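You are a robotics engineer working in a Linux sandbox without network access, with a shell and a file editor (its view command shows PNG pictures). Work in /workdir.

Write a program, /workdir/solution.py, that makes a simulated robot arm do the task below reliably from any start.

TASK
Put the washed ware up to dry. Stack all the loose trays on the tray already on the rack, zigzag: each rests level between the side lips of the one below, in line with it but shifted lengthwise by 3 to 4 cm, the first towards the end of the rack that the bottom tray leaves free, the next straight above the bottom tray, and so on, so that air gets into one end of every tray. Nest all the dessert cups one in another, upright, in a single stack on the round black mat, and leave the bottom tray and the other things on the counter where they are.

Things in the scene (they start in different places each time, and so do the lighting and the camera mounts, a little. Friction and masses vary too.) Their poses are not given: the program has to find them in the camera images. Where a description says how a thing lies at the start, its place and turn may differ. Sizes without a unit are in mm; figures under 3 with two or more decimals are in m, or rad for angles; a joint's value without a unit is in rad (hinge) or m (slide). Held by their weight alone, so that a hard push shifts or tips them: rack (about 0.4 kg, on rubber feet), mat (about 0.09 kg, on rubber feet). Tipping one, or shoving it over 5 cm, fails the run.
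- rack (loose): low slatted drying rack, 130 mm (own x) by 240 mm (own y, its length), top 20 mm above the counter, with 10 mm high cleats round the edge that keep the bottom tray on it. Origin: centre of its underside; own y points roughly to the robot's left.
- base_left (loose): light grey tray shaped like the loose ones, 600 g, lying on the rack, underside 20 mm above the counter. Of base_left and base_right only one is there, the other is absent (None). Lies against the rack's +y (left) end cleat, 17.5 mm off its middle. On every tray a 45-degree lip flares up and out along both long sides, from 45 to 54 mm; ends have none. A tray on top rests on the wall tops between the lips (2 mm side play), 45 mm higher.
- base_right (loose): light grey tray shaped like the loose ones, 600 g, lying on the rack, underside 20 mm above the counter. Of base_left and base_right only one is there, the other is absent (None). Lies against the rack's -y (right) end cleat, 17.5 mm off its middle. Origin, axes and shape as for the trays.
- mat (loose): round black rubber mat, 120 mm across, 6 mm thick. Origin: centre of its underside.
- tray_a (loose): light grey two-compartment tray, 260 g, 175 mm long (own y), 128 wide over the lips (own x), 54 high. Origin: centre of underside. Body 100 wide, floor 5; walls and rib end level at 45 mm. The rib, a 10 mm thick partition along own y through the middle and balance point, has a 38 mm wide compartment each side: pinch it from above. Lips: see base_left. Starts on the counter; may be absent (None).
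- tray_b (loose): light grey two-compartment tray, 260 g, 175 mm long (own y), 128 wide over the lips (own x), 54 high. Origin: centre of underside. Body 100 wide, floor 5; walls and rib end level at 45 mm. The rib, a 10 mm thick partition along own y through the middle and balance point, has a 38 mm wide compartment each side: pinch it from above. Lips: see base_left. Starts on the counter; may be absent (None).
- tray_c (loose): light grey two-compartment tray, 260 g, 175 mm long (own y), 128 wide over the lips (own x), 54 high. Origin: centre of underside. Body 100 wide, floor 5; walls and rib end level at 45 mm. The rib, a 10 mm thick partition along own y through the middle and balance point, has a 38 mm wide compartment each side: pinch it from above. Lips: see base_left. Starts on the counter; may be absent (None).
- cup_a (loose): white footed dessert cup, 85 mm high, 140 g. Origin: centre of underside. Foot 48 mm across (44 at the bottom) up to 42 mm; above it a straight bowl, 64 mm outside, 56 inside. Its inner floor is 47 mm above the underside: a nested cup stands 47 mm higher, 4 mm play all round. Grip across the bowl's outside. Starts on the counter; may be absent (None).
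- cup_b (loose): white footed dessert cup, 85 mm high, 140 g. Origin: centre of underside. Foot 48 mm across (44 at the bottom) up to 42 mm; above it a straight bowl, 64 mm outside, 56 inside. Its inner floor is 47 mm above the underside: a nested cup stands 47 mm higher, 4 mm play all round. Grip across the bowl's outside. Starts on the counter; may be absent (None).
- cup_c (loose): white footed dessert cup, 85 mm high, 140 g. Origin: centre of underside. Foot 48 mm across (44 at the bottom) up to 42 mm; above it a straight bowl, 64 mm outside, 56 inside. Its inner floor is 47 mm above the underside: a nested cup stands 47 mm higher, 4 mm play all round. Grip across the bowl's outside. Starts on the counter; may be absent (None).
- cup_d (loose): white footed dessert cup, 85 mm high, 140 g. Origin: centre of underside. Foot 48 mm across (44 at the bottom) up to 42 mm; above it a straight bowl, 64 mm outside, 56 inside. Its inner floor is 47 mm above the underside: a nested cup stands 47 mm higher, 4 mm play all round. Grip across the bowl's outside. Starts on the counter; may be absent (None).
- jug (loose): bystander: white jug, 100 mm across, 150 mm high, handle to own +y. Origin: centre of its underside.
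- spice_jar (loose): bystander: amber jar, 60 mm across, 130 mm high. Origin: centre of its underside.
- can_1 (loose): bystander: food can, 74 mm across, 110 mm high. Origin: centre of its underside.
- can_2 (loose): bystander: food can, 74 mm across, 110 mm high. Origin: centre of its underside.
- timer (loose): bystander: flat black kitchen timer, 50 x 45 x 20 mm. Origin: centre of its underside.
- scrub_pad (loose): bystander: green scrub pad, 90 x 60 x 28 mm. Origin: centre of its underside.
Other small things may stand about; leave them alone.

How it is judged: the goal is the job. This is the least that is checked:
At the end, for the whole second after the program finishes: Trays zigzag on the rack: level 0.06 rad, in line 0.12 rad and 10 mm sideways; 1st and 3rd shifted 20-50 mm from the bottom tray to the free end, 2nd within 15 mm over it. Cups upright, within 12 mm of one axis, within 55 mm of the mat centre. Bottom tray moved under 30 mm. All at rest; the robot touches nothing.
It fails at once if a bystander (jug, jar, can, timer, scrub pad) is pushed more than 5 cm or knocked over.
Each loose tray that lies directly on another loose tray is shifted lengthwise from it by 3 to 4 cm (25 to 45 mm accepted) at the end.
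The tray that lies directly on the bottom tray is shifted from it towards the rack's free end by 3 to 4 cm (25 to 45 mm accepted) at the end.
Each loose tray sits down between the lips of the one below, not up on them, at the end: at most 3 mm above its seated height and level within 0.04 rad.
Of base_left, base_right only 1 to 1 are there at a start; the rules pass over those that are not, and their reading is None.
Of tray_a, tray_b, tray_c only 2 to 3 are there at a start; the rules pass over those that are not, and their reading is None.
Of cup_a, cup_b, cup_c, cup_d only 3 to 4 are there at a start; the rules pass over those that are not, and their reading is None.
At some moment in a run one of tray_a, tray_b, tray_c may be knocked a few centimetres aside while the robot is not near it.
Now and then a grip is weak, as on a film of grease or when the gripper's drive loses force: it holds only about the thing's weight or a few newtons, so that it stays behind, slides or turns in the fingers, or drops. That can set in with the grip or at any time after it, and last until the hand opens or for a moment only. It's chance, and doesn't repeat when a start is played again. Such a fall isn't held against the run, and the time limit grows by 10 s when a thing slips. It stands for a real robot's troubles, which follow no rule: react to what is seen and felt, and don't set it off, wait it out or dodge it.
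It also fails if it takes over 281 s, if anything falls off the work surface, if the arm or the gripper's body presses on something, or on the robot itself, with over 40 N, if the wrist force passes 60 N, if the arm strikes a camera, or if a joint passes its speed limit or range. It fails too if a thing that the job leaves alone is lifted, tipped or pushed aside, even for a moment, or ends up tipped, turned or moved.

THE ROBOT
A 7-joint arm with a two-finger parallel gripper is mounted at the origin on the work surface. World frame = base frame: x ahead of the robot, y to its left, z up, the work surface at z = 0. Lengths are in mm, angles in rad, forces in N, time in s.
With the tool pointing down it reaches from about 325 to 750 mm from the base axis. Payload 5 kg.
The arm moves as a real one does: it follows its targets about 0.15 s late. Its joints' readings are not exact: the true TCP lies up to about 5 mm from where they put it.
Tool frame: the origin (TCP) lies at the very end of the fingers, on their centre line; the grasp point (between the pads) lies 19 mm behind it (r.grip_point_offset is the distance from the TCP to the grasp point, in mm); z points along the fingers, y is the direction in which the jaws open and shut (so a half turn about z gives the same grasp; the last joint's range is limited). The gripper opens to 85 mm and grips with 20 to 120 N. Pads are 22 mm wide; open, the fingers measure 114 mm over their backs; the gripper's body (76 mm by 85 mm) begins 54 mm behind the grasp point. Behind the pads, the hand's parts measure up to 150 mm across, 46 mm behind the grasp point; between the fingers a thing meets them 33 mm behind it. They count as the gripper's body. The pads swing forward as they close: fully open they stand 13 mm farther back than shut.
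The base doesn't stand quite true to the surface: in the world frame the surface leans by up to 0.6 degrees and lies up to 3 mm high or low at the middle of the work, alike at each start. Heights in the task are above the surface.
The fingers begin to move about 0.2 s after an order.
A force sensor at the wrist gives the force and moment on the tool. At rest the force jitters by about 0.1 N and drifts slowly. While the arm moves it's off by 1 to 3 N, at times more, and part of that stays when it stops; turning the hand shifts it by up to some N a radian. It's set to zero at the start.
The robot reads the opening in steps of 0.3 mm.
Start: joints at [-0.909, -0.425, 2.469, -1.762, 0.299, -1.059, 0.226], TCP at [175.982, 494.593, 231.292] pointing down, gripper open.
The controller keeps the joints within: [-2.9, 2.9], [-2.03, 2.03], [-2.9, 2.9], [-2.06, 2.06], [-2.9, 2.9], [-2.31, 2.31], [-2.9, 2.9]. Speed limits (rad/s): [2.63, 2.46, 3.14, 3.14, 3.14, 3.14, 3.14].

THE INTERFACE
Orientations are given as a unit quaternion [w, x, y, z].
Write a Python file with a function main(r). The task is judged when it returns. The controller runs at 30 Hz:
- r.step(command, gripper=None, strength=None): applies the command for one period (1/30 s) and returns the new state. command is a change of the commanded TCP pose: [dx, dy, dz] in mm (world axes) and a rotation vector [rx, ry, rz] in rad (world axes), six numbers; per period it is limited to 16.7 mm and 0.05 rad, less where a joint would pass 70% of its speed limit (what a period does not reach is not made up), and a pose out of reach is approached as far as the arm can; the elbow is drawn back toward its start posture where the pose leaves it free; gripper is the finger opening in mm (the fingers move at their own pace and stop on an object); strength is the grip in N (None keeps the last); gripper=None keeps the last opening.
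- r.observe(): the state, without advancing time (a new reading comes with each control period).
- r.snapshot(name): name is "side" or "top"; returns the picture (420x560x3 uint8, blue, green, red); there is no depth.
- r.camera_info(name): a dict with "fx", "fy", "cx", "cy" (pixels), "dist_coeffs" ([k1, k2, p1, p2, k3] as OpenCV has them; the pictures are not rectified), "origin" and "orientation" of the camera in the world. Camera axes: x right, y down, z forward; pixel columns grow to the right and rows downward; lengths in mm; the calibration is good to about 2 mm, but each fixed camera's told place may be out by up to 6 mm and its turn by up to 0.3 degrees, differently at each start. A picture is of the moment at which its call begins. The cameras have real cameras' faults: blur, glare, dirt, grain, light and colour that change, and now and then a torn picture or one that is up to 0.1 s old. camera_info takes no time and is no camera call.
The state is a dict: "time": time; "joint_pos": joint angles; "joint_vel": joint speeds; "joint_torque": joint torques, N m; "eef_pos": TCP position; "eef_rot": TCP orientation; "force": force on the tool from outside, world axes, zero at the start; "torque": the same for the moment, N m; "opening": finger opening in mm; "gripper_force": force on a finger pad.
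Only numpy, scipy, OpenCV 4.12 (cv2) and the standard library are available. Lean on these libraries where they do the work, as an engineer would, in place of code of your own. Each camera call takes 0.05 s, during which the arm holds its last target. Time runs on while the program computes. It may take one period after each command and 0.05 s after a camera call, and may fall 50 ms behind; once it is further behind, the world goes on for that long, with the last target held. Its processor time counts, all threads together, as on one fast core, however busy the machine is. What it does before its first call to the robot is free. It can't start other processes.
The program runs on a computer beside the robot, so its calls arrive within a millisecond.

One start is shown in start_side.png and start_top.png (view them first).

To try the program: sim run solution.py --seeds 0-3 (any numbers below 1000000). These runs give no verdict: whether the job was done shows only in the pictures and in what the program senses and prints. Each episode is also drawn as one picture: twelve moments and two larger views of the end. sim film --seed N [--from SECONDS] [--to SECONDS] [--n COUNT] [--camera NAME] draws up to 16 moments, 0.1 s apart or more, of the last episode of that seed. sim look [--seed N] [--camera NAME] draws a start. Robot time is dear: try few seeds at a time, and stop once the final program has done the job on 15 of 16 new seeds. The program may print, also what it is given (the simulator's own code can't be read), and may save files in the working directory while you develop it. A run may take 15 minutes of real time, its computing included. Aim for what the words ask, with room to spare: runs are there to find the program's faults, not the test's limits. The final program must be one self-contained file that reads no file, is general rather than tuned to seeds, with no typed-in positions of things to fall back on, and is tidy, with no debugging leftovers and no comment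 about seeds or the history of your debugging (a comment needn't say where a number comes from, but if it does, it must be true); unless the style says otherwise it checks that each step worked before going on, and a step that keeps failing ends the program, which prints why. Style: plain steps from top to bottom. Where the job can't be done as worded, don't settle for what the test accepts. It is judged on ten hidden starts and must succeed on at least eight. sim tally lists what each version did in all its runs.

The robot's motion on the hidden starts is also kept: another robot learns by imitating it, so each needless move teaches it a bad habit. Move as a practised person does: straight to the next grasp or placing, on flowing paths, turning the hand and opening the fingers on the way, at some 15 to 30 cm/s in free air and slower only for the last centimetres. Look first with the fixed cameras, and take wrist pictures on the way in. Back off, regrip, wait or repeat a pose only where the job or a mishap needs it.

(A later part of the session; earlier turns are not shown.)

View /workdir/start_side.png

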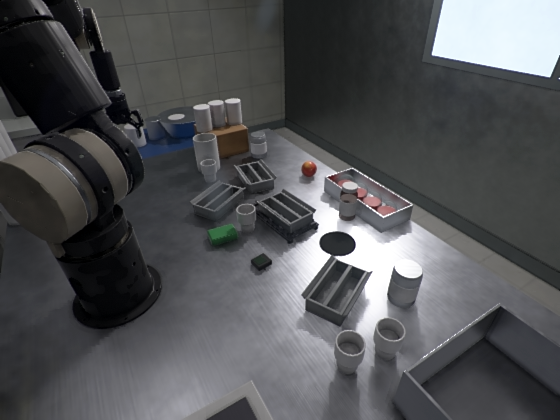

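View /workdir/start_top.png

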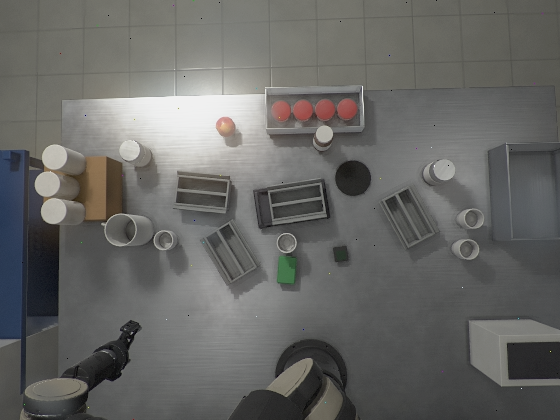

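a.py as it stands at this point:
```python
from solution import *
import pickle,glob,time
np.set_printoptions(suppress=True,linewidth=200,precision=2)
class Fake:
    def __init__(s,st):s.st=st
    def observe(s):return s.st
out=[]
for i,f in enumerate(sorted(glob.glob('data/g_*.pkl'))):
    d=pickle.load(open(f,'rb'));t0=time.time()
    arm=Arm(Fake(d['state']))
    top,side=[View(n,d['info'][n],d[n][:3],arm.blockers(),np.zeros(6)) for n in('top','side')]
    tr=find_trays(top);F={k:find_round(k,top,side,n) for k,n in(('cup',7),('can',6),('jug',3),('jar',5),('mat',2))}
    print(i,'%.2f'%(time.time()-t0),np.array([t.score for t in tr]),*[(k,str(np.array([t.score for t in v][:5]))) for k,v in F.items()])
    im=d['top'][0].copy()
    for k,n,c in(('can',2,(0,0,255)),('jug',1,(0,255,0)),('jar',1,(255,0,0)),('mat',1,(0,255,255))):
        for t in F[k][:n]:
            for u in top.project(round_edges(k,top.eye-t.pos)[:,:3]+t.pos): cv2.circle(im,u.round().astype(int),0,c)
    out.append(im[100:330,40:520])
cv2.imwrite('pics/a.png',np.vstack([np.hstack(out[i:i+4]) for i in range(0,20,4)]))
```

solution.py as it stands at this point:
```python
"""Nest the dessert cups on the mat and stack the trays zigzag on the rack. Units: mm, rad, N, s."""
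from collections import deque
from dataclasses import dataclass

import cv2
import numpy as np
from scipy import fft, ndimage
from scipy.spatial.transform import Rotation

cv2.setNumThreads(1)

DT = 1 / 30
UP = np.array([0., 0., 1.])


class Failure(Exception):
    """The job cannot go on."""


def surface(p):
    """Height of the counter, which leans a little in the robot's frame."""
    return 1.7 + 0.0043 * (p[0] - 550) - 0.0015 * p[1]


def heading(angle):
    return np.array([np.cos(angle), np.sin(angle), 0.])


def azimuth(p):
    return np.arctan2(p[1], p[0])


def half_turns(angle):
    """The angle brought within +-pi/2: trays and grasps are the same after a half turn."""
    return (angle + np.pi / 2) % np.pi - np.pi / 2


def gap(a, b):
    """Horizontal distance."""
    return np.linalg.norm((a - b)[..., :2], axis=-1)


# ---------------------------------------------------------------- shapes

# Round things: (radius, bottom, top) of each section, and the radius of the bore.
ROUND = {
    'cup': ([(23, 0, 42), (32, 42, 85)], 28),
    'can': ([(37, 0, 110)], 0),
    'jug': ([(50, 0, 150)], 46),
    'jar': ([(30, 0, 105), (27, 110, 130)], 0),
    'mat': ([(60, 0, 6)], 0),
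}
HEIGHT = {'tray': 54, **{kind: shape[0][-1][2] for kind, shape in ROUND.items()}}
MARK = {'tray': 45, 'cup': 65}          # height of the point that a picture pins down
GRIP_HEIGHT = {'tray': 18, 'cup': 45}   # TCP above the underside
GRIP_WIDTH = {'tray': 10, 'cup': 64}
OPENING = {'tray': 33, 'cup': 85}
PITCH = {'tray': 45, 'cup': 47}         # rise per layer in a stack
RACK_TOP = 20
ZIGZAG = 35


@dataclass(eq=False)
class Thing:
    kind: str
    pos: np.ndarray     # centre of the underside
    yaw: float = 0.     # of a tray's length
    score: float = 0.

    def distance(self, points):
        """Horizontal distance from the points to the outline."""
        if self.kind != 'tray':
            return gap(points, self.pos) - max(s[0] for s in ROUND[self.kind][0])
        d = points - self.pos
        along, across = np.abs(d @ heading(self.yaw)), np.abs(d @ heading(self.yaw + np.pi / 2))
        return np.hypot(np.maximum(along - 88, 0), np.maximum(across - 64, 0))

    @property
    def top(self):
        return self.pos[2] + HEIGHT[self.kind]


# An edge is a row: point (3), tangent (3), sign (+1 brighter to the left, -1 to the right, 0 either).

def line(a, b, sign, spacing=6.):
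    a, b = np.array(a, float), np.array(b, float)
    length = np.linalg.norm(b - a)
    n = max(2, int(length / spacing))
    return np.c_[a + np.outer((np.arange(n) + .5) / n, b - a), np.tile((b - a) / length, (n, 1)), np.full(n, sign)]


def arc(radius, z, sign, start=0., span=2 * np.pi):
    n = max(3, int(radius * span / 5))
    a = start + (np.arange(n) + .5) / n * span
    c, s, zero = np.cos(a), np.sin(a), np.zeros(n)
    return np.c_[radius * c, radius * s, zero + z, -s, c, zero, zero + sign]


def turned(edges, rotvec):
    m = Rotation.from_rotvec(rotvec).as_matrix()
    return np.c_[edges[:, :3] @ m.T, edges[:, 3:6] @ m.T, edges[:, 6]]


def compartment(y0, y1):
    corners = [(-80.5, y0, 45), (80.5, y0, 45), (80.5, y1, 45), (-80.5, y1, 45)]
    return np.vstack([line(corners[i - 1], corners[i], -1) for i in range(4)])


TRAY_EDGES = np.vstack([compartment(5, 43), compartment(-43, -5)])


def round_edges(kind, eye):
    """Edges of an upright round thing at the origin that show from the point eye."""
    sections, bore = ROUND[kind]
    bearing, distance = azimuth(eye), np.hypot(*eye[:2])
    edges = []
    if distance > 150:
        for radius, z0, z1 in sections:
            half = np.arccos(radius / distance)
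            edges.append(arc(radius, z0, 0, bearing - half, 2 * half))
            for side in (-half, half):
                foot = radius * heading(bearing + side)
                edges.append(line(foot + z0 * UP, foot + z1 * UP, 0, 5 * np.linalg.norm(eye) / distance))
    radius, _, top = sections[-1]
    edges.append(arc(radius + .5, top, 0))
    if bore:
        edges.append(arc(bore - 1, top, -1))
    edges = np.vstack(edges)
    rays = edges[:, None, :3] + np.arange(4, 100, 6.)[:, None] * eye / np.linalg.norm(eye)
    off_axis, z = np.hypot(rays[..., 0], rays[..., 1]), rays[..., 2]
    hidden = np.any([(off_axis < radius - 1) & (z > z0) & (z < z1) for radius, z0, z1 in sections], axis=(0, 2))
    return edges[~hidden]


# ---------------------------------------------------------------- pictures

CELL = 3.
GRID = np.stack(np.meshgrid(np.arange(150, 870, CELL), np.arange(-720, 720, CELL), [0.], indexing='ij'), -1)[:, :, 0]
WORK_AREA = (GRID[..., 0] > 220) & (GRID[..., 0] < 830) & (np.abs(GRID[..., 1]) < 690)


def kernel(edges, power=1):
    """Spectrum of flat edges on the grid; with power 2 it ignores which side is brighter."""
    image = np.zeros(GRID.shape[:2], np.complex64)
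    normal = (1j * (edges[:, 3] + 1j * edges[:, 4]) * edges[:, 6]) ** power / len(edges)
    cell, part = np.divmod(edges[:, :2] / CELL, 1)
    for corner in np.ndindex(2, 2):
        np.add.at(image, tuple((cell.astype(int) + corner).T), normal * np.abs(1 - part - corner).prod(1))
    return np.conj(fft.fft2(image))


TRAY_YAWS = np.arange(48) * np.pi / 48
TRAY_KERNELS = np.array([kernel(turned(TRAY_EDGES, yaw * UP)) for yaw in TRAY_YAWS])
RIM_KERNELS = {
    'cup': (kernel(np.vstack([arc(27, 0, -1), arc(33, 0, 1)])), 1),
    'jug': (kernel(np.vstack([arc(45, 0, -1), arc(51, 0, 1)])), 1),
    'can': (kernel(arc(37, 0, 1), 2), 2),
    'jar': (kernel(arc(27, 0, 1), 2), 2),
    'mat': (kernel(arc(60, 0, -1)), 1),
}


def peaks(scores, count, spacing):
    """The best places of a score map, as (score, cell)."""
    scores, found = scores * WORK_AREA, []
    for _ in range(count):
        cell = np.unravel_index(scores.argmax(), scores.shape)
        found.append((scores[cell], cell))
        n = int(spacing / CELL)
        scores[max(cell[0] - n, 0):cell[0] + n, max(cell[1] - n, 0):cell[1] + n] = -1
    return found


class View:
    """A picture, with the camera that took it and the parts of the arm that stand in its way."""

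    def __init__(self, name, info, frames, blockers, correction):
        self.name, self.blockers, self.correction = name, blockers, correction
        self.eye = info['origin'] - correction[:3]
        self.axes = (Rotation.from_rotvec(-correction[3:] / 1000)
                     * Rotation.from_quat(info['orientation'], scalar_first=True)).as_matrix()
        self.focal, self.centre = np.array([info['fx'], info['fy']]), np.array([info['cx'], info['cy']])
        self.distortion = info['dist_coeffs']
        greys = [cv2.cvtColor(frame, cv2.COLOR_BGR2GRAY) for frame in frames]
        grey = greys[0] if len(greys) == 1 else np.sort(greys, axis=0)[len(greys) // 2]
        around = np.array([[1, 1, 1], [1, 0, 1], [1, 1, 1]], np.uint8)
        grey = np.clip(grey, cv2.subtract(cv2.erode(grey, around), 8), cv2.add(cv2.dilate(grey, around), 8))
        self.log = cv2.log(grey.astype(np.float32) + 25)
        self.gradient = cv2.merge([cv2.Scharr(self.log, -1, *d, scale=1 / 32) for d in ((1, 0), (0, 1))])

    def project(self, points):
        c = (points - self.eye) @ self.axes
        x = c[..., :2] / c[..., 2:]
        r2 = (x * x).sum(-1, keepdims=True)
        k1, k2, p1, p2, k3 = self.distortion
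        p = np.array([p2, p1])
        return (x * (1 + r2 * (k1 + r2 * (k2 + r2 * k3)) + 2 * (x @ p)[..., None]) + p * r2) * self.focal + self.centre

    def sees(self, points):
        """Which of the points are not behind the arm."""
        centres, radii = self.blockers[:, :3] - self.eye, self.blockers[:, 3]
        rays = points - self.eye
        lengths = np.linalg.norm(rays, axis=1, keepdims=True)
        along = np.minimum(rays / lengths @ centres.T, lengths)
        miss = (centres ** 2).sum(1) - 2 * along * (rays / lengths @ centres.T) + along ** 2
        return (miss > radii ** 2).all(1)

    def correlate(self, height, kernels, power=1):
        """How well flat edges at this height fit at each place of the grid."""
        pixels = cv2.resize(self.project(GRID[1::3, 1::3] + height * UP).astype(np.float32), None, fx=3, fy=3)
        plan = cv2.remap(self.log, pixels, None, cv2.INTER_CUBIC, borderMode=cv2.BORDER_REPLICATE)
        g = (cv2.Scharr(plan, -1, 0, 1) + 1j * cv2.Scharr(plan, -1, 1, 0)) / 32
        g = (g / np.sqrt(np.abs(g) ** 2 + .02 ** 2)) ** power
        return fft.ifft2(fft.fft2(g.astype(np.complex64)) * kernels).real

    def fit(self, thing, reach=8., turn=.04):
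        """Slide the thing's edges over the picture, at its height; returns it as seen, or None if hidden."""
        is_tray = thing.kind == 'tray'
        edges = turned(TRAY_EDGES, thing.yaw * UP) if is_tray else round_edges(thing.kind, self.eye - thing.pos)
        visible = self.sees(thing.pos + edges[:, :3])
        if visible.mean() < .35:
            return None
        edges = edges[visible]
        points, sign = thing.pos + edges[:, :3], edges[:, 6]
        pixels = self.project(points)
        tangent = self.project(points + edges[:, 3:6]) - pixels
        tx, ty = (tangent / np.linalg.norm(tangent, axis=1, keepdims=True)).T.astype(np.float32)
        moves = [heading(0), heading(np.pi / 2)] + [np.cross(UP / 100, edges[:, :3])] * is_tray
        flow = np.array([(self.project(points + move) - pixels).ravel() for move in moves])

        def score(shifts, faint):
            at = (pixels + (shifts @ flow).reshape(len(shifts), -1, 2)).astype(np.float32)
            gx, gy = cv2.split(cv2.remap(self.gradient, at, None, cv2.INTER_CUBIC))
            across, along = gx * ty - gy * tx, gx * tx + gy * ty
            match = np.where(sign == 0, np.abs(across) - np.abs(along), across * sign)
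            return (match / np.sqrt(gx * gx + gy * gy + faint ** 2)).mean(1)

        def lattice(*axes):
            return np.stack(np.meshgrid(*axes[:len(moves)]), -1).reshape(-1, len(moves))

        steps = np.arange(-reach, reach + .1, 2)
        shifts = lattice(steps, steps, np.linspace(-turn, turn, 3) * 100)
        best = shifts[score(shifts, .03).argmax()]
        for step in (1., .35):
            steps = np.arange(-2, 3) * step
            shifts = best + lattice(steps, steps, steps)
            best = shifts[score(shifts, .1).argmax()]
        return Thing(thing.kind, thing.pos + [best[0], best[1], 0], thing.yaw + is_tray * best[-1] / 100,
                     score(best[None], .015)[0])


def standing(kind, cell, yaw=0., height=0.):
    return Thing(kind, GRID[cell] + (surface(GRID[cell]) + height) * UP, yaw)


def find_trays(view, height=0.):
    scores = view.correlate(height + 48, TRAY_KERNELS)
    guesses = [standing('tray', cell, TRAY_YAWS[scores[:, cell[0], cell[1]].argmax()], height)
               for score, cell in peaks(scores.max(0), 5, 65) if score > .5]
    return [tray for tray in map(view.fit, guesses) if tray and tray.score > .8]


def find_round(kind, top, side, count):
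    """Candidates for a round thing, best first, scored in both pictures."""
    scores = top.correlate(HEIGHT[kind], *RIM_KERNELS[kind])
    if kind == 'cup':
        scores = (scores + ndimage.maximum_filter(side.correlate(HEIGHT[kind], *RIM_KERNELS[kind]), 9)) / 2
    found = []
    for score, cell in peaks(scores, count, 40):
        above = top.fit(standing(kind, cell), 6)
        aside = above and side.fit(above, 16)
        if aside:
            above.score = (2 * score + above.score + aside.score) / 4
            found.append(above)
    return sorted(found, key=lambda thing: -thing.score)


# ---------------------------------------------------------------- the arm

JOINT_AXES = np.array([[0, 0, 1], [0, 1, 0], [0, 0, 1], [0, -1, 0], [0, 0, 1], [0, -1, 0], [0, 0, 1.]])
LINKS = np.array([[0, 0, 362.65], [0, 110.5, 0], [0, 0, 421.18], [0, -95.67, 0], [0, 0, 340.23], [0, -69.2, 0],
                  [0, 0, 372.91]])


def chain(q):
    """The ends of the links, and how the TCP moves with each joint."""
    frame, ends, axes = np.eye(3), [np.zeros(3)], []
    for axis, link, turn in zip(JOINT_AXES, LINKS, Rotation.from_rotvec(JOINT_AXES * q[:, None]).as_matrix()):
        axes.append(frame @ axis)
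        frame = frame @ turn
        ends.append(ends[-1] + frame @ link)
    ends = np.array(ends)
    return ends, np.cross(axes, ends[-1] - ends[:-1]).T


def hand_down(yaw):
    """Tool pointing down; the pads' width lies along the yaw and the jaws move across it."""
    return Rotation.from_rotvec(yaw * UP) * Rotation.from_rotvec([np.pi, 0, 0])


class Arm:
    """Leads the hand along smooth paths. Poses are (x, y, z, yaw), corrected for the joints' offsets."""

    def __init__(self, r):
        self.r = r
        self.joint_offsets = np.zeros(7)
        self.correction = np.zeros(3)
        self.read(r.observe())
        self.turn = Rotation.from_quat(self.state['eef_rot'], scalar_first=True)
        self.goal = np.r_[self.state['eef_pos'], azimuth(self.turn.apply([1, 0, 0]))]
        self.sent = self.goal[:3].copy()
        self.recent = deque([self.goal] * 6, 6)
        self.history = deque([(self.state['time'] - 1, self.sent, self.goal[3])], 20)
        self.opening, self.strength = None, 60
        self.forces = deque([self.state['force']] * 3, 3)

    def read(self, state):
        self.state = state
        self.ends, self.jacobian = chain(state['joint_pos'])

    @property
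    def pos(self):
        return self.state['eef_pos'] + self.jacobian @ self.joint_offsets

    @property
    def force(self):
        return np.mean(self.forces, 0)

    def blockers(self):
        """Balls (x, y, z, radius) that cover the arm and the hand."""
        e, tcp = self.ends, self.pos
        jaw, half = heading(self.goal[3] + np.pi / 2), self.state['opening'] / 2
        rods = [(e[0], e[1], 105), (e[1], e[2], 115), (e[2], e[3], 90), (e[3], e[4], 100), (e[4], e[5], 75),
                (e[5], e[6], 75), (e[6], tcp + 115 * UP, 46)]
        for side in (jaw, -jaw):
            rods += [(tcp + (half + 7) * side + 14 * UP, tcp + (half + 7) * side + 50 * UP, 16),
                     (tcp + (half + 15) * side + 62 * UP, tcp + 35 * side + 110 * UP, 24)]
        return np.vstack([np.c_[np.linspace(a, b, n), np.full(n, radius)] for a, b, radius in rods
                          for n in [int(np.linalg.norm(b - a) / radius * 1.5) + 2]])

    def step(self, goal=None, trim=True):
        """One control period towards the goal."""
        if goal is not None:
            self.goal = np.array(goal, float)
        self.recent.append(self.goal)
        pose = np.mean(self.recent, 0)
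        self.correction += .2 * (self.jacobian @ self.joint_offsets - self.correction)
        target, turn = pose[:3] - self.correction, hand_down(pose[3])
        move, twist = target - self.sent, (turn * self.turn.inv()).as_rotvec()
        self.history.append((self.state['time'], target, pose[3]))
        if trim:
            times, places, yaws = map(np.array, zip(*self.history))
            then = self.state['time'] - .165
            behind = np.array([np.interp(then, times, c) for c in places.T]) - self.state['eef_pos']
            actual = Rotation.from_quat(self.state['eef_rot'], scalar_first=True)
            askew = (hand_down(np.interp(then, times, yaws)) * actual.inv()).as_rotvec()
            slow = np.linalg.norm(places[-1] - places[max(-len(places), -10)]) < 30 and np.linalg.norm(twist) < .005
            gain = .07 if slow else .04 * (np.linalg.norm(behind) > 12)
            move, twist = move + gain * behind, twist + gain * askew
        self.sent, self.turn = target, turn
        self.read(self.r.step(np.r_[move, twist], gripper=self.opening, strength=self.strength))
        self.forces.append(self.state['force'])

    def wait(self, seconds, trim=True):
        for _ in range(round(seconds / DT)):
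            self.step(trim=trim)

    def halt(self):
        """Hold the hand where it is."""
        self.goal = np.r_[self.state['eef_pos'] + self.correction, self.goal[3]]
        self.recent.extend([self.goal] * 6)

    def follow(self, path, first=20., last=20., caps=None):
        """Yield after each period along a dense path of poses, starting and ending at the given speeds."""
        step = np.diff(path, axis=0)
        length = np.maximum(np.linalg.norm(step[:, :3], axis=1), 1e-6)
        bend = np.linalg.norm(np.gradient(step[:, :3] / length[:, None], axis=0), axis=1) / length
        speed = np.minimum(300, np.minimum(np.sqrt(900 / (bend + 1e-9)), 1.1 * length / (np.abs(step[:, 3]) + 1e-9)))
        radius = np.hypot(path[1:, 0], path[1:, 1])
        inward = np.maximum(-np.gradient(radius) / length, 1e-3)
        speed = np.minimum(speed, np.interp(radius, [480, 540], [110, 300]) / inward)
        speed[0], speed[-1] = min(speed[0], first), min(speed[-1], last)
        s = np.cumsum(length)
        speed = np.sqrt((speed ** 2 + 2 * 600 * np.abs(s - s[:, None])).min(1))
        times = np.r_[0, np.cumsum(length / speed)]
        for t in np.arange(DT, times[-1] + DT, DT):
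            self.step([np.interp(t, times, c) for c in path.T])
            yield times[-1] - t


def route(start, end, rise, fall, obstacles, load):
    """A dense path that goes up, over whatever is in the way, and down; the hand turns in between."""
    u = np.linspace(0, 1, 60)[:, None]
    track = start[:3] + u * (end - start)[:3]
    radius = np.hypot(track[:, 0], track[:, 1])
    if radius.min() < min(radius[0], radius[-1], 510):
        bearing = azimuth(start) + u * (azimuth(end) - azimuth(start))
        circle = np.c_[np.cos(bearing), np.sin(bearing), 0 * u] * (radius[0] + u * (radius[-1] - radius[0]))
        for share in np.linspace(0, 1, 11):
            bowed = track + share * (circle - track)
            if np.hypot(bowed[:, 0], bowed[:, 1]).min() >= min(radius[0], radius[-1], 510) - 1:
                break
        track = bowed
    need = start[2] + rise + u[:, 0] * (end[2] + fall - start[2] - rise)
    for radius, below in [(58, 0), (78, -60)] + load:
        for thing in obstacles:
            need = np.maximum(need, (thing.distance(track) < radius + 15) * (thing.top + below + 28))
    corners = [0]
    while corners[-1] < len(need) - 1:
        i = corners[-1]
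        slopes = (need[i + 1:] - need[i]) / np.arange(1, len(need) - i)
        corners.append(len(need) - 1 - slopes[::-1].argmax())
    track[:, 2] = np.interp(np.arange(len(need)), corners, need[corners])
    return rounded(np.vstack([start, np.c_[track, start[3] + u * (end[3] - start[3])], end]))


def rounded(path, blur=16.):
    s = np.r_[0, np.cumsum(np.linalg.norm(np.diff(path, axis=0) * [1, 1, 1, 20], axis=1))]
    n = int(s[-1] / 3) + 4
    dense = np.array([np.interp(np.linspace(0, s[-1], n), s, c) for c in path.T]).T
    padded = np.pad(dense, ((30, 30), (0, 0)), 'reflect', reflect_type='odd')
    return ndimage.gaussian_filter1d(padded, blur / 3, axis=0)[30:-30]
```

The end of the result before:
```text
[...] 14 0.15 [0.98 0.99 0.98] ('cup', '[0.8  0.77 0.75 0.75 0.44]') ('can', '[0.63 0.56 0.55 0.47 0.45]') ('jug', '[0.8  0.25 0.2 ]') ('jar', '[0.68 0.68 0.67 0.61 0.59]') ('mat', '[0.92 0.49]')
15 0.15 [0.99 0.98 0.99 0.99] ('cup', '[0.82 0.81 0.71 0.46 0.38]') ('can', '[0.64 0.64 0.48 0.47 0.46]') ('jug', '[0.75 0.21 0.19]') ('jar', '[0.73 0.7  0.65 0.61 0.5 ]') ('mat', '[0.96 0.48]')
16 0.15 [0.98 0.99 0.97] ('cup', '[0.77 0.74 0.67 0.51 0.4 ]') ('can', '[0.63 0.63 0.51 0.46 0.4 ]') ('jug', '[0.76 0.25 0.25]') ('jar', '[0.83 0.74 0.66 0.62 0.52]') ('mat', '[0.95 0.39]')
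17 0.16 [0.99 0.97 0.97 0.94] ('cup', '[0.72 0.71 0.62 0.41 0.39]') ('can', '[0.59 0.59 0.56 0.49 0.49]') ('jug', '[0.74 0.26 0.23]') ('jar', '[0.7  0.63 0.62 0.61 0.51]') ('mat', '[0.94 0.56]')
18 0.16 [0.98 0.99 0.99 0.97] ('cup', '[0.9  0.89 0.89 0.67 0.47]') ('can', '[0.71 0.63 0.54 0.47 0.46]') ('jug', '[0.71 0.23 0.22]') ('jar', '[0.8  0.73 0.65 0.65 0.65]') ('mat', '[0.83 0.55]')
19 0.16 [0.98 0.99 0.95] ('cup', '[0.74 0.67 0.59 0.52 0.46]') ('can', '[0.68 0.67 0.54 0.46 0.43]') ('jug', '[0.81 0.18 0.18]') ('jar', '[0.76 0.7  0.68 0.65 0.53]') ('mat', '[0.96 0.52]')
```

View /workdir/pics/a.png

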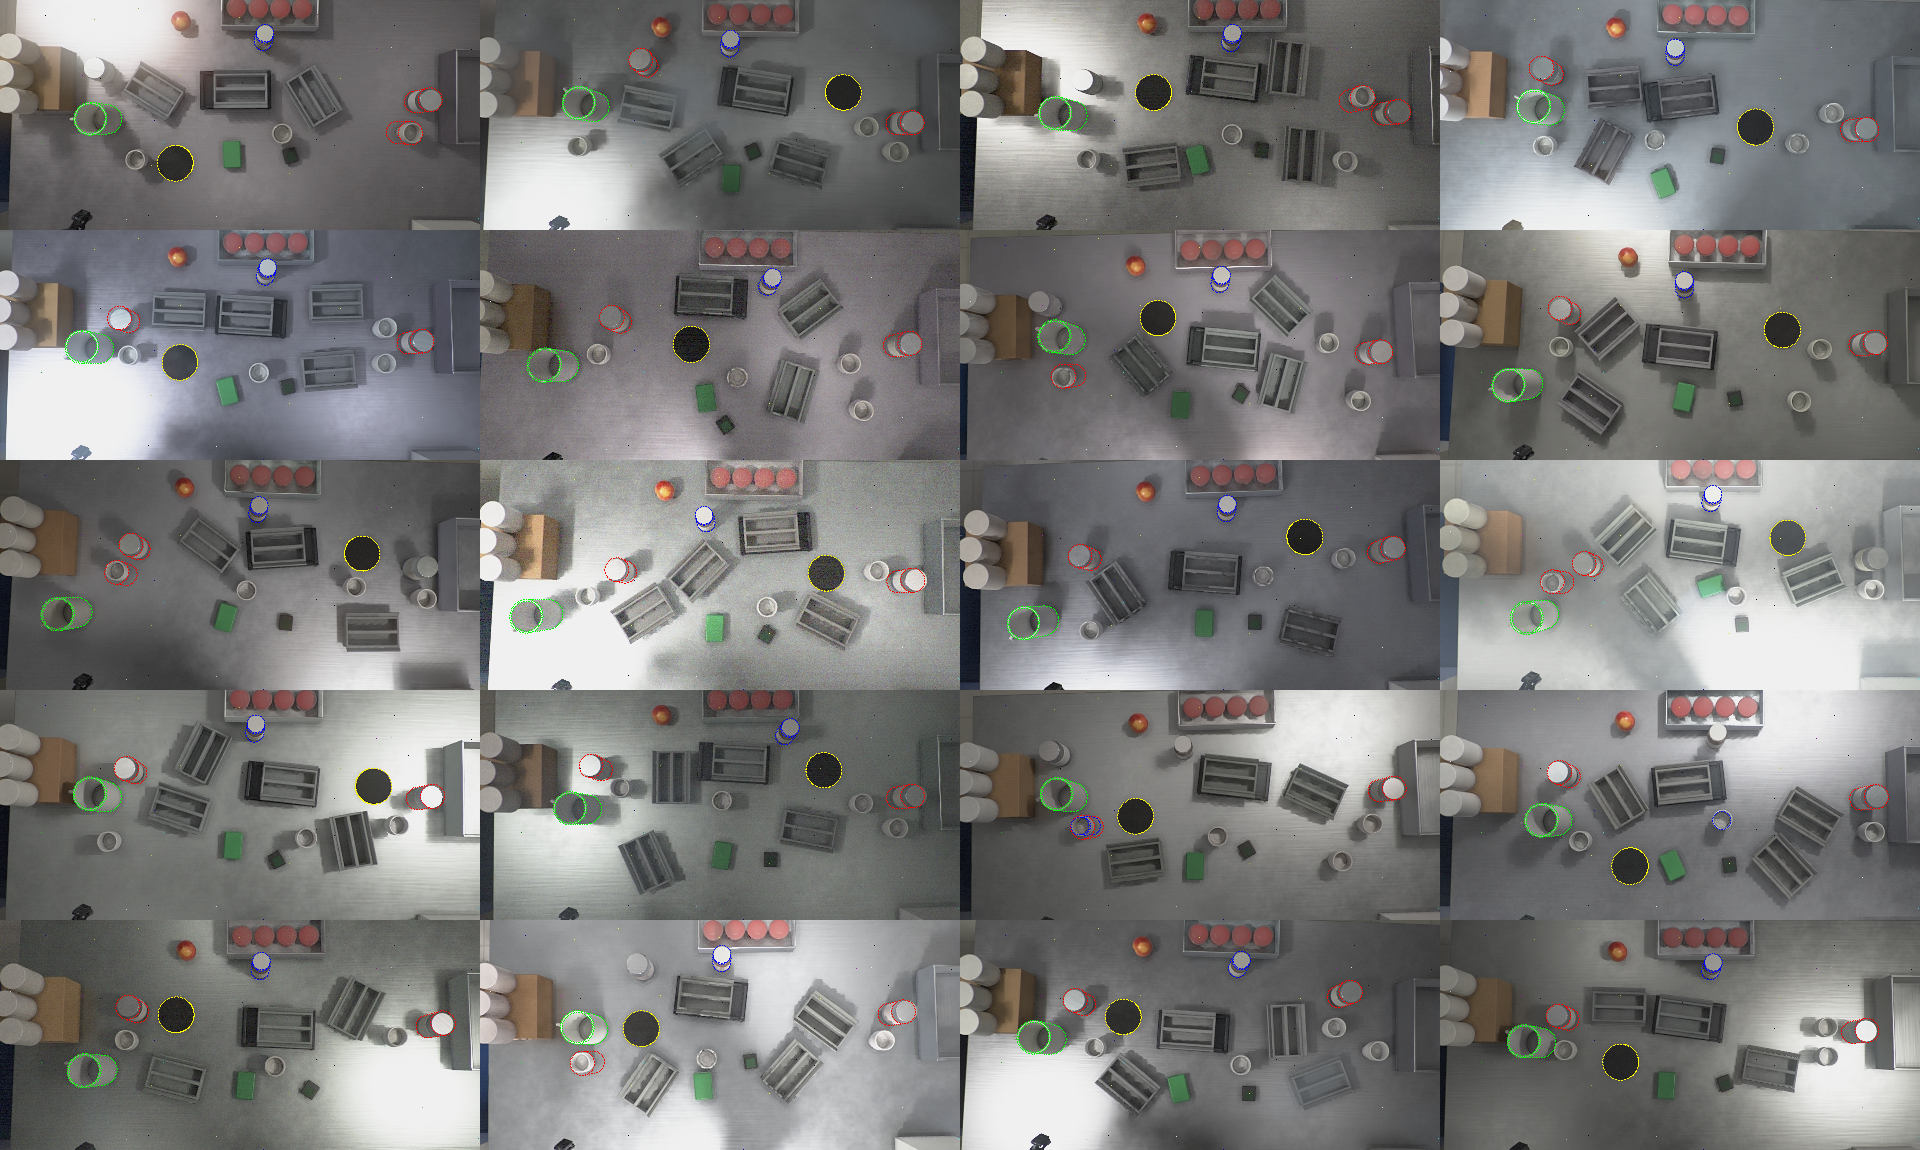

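```bash
cd /workdir; cat > a.py <<'E'
from solution import *
import solution as S
import pickle,glob,time
np.set_printoptions(suppress=True,linewidth=200,precision=2)
class Fake:
    def __init__(s,st):s.st=st
    def observe(s):return s.st
def part(v,t,E):
    P=t.pos+E[:,:3];u=v.project(P);T=v.project(P+E[:,3:6])-u;T/=np.linalg.norm(T,axis=1)[:,None]
    g=cv2.remap(v.gradient,u[None].astype('f4'),None,cv2.INTER_CUBIC)[0]
    ac=g[:,0]*T[:,1]-g[:,1]*T[:,0];return (ac*E[:,6]/np.sqrt((g*g).sum(1)+.015**2)).mean()
prof=[];jp=[]
for i,f in enumerate(sorted(glob.glob('data/g_*.pkl'))):
    d=pickle.load(open(f,'rb'));t0=time.time()
    arm=Arm(Fake(d['state']))
    top,side=[View(n,d['info'][n],d[n][:3],arm.blockers(),np.zeros(6)) for n in('top','side')]
    o=[]
    for c in find_round('cup',top,side,7)[:6]:
        s=side.fit(c,16);o.append('%.2f(%.2f %.2f)'%(c.score,part(top,c,arc(27,85,-1)),part(side,s,arc(27,85,-1))))
    print(i,*o)
    for k,L in(('can',prof),('jar',jp)):
      c=[c for c in find_round(k,top,side,6) if k=='jar' or c.pos[1]<-450][0];s=side.fit(c,16);u=side.project(s.pos+60*UP)
      L.append(cv2.resize(cv2.getRectSubPix(d['side'][0],(60,80),tuple(u)),None,fx=3,fy=3,interpolation=cv2.INTER_CUBIC))
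      for p in side.project(round_edges(k,side.eye-s.pos)[:,:3]+s.pos): cv2.circle(L[-1],((p-u+[30,40])*3).round().astype(int),0,(0,0,255))
cv2.imwrite('pics/a.png',np.vstack([np.hstack(prof[:8]),np.hstack(jp[:8])]))
E
OMP_NUM_THREADS=1 python3 a.py
```

View /workdir/pics/a.png

```text
0 0.82(0.99 0.96) 0.79(0.97 0.92) 0.74(0.97 0.99) 0.45(0.52 0.28) 0.38(0.47 0.35) 0.32(0.58 0.13)
1 0.86(0.97 0.98) 0.82(0.91 0.99) 0.62(0.97 0.69) 0.43(0.38 -0.06) 0.43(0.32 0.40) 0.34(0.37 0.75)
2 0.86(0.95 0.99) 0.83(0.96 0.99) 0.76(0.99 0.98) 0.61(0.96 0.98) 0.42(0.29 0.28) 0.39(0.21 0.21)
3 0.81(0.93 0.91) 0.77(0.81 0.82) 0.72(0.79 0.64) 0.64(0.97 0.39) 0.46(0.46 0.28) 0.36(0.33 -0.18)
4 0.87(0.97 0.98) 0.87(0.97 0.97) 0.87(0.98 0.97) 0.73(0.96 0.69) 0.45(0.34 0.70) 0.45(0.59 0.35)
5 0.82(0.97 0.93) 0.80(0.98 0.92) 0.71(0.88 0.43) 0.69(0.93 -0.09) 0.39(0.32 0.44) 0.38(0.31 0.22)
6 0.83(0.97 0.94) 0.77(0.98 0.74) 0.68(0.85 -0.00) 0.43(0.49 0.41) 0.43(0.45 0.21) 0.33(0.51 0.54)
7 0.83(0.97 0.99) 0.83(0.98 0.99) 0.80(0.97 0.72) 0.42(0.21 0.71) 0.41(0.54 0.28) 0.37(0.56 0.44)
8 0.85(0.97 0.94) 0.81(0.95 0.84) 0.81(0.97 0.50) 0.72(0.98 -0.10) 0.45(0.60 0.24) 0.41(0.26 0.36)
9 0.87(0.99 0.98) 0.86(0.98 0.99) 0.62(0.92 0.70) 0.44(0.56 0.33) 0.37(0.04 0.20) 0.33(0.16 0.32)
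10 0.77(0.89 0.69) 0.77(0.77 0.94) 0.70(0.75 0.90) 0.45(0.43 0.62) 0.44(0.46 0.21) 0.42(0.11 0.28)
11 0.77(0.95 0.91) 0.66(0.91 0.29) 0.64(0.85 0.03) 0.40(0.34 0.09) 0.39(0.25 0.63) 0.34(0.59 0.56)
12 0.74(0.97 0.76) 0.72(0.96 -0.10) 0.70(0.87 0.96) 0.43(0.42 0.31) 0.43(0.53 0.03) 0.41(0.33 0.38)
13 0.86(0.98 0.99) 0.86(0.98 0.88) 0.83(0.98 0.99) 0.59(0.96 0.75) 0.46(0.47 0.32) 0.39(0.47 0.33)
14 0.80(0.95 0.97) 0.77(0.95 0.98) 0.75(0.94 0.45) 0.75(0.96 -0.02) 0.44(0.52 0.31) 0.36(0.32 -0.15)
15 0.82(0.97 0.92) 0.81(0.97 0.98) 0.71(0.98 0.05) 0.46(0.70 -0.22) 0.38(0.31 0.40) 0.36(0.36 0.34)
16 0.77(0.84 0.60) 0.74(0.97 -0.07) 0.67(0.87 0.95) 0.51(0.74 0.29) 0.40(0.38 0.28) 0.40(0.29 0.43)
17 0.72(0.93 0.51) 0.71(0.90 0.32) 0.62(0.92 -0.06) 0.41(0.11 0.17) 0.39(0.35 0.64) 0.39(0.28 0.20)
18 0.90(0.98 0.98) 0.89(0.98 0.99) 0.89(0.99 0.97) 0.67(0.93 0.62) 0.47(0.40 0.43) 0.43(0.50 0.24)
19 0.74(0.99 0.55) 0.67(0.79 0.87) 0.59(0.41 0.74) 0.52(0.77 0.18) 0.46(0.58 0.32) 0.38(0.31 0.45)
```

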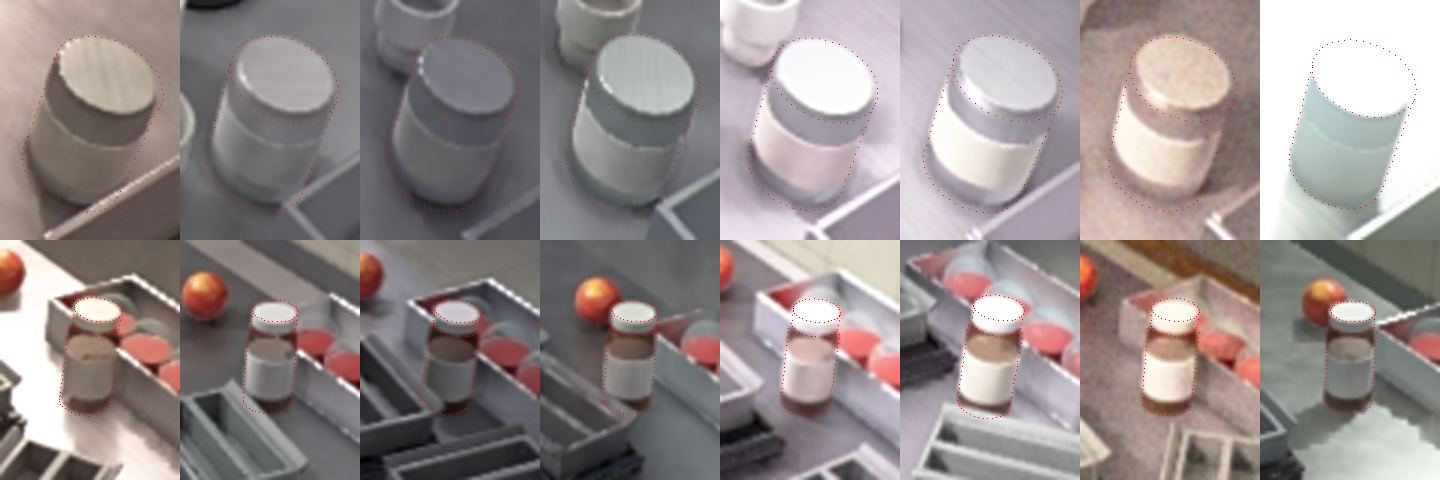

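```bash
cd /workdir; python3 - <<'E'
s=open('solution.py').read()
s=s.replace("'can': ([(37, 0, 110)], 0)","'can': ([(37, 0, 17), (37, 17, 78), (35.5, 78, 110)], 0)").replace("kernel(arc(37, 0, 1), 2)","kernel(arc(36, 0, 1), 2)")
s=s.replace("'jar': ([(30, 0, 105), (27, 110, 130)], 0)","'jar': ([(30, 0, 20), (30, 20, 80), (30, 80, 105), (27, 112, 130)], 0)")
s+='''

# ---------------------------------------------------------------- calibration

class Calibration:
    """Least squares over all that has been seen and gripped, for the errors of both cameras and of the joints.

    A point is written as a pair: a constant, and a dict of unknown -> matrix.
    """

    def __init__(self):
        self.columns, self.equations, self.solution = {}, [], np.zeros(0)
        self.places = {}
        for camera in ('top', 'side'):
            self.unknown(np.zeros(6), [3, 3, 3, 2.5, 2.5, 2.5], camera)
        self.unknown(np.zeros(7), [.0025] * 7, 'joints')

    def __getitem__(self, key):
        return self.solution[self.columns[key]]

    def unknown(self, guess, spread, key=None):
        key, n = key or len(self.columns) + 1, len(self.solution)
        self.columns[key] = slice(n, n + len(guess))
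        self.solution = np.r_[self.solution, guess]
        weights = np.diag(1 / np.array(spread, float))
        self.equations.append(({key: weights}, weights @ guess))
        return key

    def equate(self, a, b, weights):
        terms = {key: weights @ m for key, m in a[1].items()}
        for key, m in b[1].items():
            terms[key] = terms.get(key, 0) - weights @ m
        self.equations.append((terms, weights @ (b[0] - a[0])))

    def rest(self, thing):
        """The thing has come to rest at a new place."""
        self.places[thing] = self.unknown(thing.pos, [30, 30, 1])

    def resting(self, thing):
        return np.zeros(3), {self.places[thing]: np.eye(3)}

    def held(self, arm, grip):
        return arm.state['eef_pos'], {'joints': arm.jacobian, grip: Rotation.from_rotvec(arm.goal[3] * UP).as_matrix()}

    def saw(self, view, seen, point):
        """The view shows the point as the origin of the seen thing."""
        ray = seen.pos + MARK[seen.kind] * UP - view.eye
        effect = np.c_[np.eye(3), -np.cross(np.eye(3), ray) / 1000]
        sideways = heading(azimuth(ray) + np.pi / 2)
        weights = np.array([sideways, np.cross(sideways, ray / np.linalg.norm(ray))]) / .8
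        self.equate((seen.pos + effect @ view.correction, {view.name: -effect}), point, weights)

    def solve(self):
        values = np.concatenate([value for _, value in self.equations])
        matrix, row = np.zeros((len(values), len(self.solution))), 0
        for terms, value in self.equations:
            for key, m in terms.items():
                matrix[row:row + len(value), self.columns[key]] = m
            row += len(value)
        trust = np.ones(len(values))
        for _ in range(4):
            self.solution = np.linalg.solve(matrix.T * trust @ matrix, matrix.T * trust @ values)
            trust = 1 / (1 + ((matrix @ self.solution - values) / 3) ** 2)
        self.residual = matrix @ self.solution - values
        for thing, key in self.places.items():
            thing.pos = self[key]


def read_scene(top, side):
    """Everything that matters at the start, as the top camera shows it."""
    trays = find_trays(top)
    if not 3 <= len(trays) <= 4:
        raise Failure(f'found {len(trays)} trays, not 3 or 4')
    raised = [Thing('tray', t.pos + (top.eye - t.pos - 45 * UP) * RACK_TOP / (top.eye[2] - 45), t.yaw) for t in trays]
    ends = np.array([[np.median(cv2.remap(top.log, top.project(
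        t.pos + way * np.linspace(108, 130, 6)[:, None, None] * heading(t.yaw)
        + np.linspace(-50, 50, 11)[:, None] * heading(t.yaw + np.pi / 2)).astype(np.float32), None, cv2.INTER_LINEAR))
        for way in (1, -1)] for t in raised])
    gain = [getattr(side.fit(a, 14), 'score', 0) - getattr(side.fit(b, 14), 'score', 0) for a, b in zip(raised, trays)]
    print(np.round(gain, 2), ends.round(2).tolist())
    index = np.argmax(gain + np.ptp(ends, axis=1))
    base = top.fit(raised[index])
    base.yaw += np.pi * ends[index].argmin()
    del trays[index]

    wanted = {'mat': 1, 'jug': 1, 'cup': 4, 'can': 2, 'jar': 1}
    doubt = {'mat': .1, 'jug': -.2, 'cup': -.08, 'can': 0, 'jar': .15}
    candidates = [thing for kind, n in wanted.items() for thing in find_round(kind, top, side, 2 * n + 3)]
    things = []
    for thing in sorted(candidates, key=lambda t: doubt[t.kind] - t.score):
        free = all(other.distance(thing.pos) > 22 for other in things + trays + [base])
        if free and wanted[thing.kind] and thing.score > {'cup': .52, 'mat': .7}.get(thing.kind, .35):
            wanted[thing.kind] -= 1
            things.append(thing)
    return base, trays, things
'''
open('solution.py','w').write(s)
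E
cat > a.py <<'E'
from solution import *
import pickle,glob,time
np.set_printoptions(suppress=True,linewidth=200,precision=2)
class Fake:
    def __init__(s,st):s.st=st
    def observe(s):return s.st
out=[];sc=[]
for i,f in enumerate(sorted(glob.glob('data/g_*.pkl'))):
    d=pickle.load(open(f,'rb'));t0=time.time()
    arm=Arm(Fake(d['state']))
    top,side=[View(n,d['info'][n],d[n][:3],arm.blockers(),np.zeros(6)) for n in('top','side')]
    base,trays,things=read_scene(top,side);sc.append([base]+trays+things)
    print(i,'%.2f'%(time.time()-t0),*['%s %.2f'%(t.kind,t.score) for t in things])
    im=d['top'][0].copy()
    for t in things:
        c=dict(can=(0,0,255),jug=(0,255,0),jar=(255,0,0),mat=(0,255,255),cup=(255,0,255))[t.kind]
        for u in top.project(round_edges(t.kind,top.eye-t.pos)[:,:3]+t.pos): cv2.circle(im,u.round().astype(int),0,c)
    cv2.arrowedLine(im,*top.project(base.pos+np.outer([0,100],heading(base.yaw))).astype(int),(0,0,255))
    out.append(im[100:330,40:520])
pickle.dump(sc,open('data/scenes.pk','wb'))
cv2.imwrite('pics/a.png',np.vstack([np.hstack(out[i:i+4]) for i in range(0,20,4)]))
E
OMP_NUM_THREADS=1 python3 a.py
```

View /workdir/pics/a.png

```text
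[ 0.2  -0.03 -0.21] [[4.429999828338623, 4.619999885559082], [4.820000171661377, 4.639999866485596], [5.440000057220459, 4.78000020980835]]
0 0.28 jug 0.80 cup 0.82 cup 0.79 mat 0.94 cup 0.74 can 0.75 jar 0.77 can 0.58
[-0.   -0.16 -0.26 -0.38] [[4.289999961853027, 4.659999847412109], [4.679999828338623, 4.880000114440918], [4.809999942779541, 4.730000019073486], [4.980000019073486, 4.78000020980835]]
1 0.21 jug 0.77 cup 0.86 cup 0.82 mat 0.89 can 0.74 cup 0.62 can 0.70 jar 0.80
[-0.07  0.22 -0.04  0.  ] [[4.889999866485596, 4.710000038146973], [4.210000038146973, 4.389999866485596], [4.769999980926514, 4.699999809265137], [5.019999980926514, 4.800000190734863]]
2 0.23 jug 0.74 cup 0.86 cup 0.83 mat 0.96 cup 0.76 can 0.71 cup 0.61 jar 0.81 can 0.53
[-0.02 -0.31 -0.37] [[4.489999771118164, 4.949999809265137], [5.03000020980835, 4.489999771118164], [5.460000038146973, 4.929999828338623]]
3 0.20 jug 0.76 cup 0.81 cup 0.77 cup 0.72 mat 0.88 cup 0.64 jar 0.82 can 0.65 can 0.61
[-0.01  0.19 -0.02 -0.21] [[4.940000057220459, 4.679999828338623], [4.619999885559082, 4.260000228881836], [4.880000114440918, 4.559999942779541], [4.949999809265137, 4.860000133514404]]
4 0.21 cup 0.87 cup 0.87 cup 0.87 jug 0.69 mat 0.96 cup 0.73 can 0.67 can 0.66 jar 0.80
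[ 0.01  0.2  -0.  ] [[5.119999885559082, 4.860000133514404], [4.840000152587891, 4.28000020980835], [4.920000076293945, 4.909999847412109]]
5 0.21 cup 0.82 cup 0.80 jug 0.66 mat 0.90 cup 0.71 cup 0.69 jar 0.81 can 0.66 can 0.54
[-0.01 -0.29 -0.25 -0.25] [[4.46999979019165, 5.019999980926514], [5.059999942779541, 5.119999885559082], [5.190000057220459, 4.880000114440918], [4.800000190734863, 4.75]]
6 0.21 cup 0.83 cup 0.77 jug 0.65 mat 0.94 cup 0.68 can 0.71 jar 0.81 can 0.61
[ 0.19 -0.37 -0.19] [[4.389999866485596, 4.909999847412109], [4.880000114440918, 5.230000019073486], [4.840000152587891, 4.940000057220459]]
7 0.20 jug 0.79 cup 0.83 cup 0.83 cup 0.80 mat 0.86 can 0.68 jar 0.79 can 0.60
[ 0.   -0.19 -0.22] [[4.639999866485596, 4.179999828338623], [5.329999923706055, 5.269999980926514], [4.630000114440918, 4.659999847412109]]
8 0.20 cup 0.85 jug 0.72 cup 0.81 cup 0.81 mat 0.96 cup 0.72 can 0.69 jar 0.77 can 0.61
[-0.24  0.01 -0.36 -0.2 ] [[5.21999979019165, 5.190000057220459], [5.21999979019165, 4.389999866485596], [5.070000171661377, 5.070000171661377], [5.579999923706055, 5.210000038146973]]
9 0.22 cup 0.87 cup 0.86 jug 0.67 mat 0.94 can 0.73 cup 0.62 jar 0.78 can 0.56
[-0.18 -0.02  0.27] [[4.809999942779541, 4.840000152587891], [4.909999847412109, 4.710000038146973], [4.239999771118164, 4.699999809265137]]
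10 0.25 jug 0.81 cup 0.77 cup 0.77 mat 0.88 cup 0.70 can 0.72 jar 0.85 can 0.61
[ 0.01 -0.15  0.77 -0.18] [[5.46999979019165, 5.25], [5.170000076293945, 5.5], [5.389999866485596, 4.900000095367432], [5.079999923706055, 5.320000171661377]]
11 0.21 cup 0.77 mat 0.94 cup 0.66 cup 0.64 jug 0.48 can 0.66 jar 0.75 can 0.56
[-0.44 -0.75 -0.32  0.01] [[5.440000057220459, 5.239999771118164], [4.960000038146973, 4.739999771118164], [4.820000171661377, 5.019999980926514], [4.110000133514404, 5.269999980926514]]
12 0.22 jug 0.76 cup 0.74 cup 0.72 mat 0.90 cup 0.70 can 0.71 can 0.69 jar 0.81
[-0.65 -0.45 -0.   -0.28] [[5.389999866485596, 4.920000076293945], [4.96999979019165, 5.130000114440918], [4.309999942779541, 4.590000152587891], [4.900000095367432, 4.690000057220459]]
13 0.21 cup 0.86 cup 0.86 cup 0.83 jug 0.64 mat 0.91 cup 0.59 jar 0.82 can 0.60 can 0.57
[-0.3  -0.28 -0.  ] [[5.460000038146973, 5.309999942779541], [4.659999847412109, 4.940000057220459], [4.900000095367432, 4.690000057220459]]
14 0.20 jug 0.80 cup 0.80 cup 0.77 cup 0.75 cup 0.75 mat 0.92 can 0.68 can 0.59 jar 0.66
[-0.26 -0.   -0.32 -0.28] [[5.360000133514404, 4.96999979019165], [5.019999980926514, 4.75], [5.170000076293945, 5.03000020980835], [5.059999942779541, 4.860000133514404]]
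15 0.21 jug 0.75 cup 0.82 cup 0.81 mat 0.96 cup 0.71 can 0.66 can 0.66 jar 0.69
[-0.24 -0.    0.63] [[4.599999904632568, 4.800000190734863], [5.320000171661377, 5.0], [4.110000133514404, 5.070000171661377]]
16 0.20 jug 0.76 mat 0.95 cup 0.77 cup 0.74 cup 0.67 can 0.73 jar 0.83 can 0.67
[-0.01 -0.27 -0.43  0.21] [[5.510000228881836, 5.340000152587891], [5.199999809265137, 5.139999866485596], [5.460000038146973, 5.210000038146973], [5.099999904632568, 4.710000038146973]]
17 0.21 jug 0.74 mat 0.94 cup 0.72 cup 0.71 cup 0.62 can 0.65 can 0.58 jar 0.72
[-0.57 -0.28  0.23 -0.21] [[4.730000019073486, 4.940000057220459], [5.380000114440918, 4.909999847412109], [4.920000076293945, 4.139999866485596], [5.059999942779541, 4.71999979019165]]
18 0.21 cup 0.90 cup 0.89 cup 0.89 jug 0.71 cup 0.67 can 0.74 mat 0.83 jar 0.81 can 0.65
[ 0.23 -0.2  -0.23] [[4.420000076293945, 4.409999847412109], [4.619999885559082, 4.389999866485596], [5.070000171661377, 5.539999961853027]]
19 0.21 jug 0.81 mat 0.96 cup 0.74 cup 0.67 can 0.73 can 0.69 cup 0.59 jar 0.78
```

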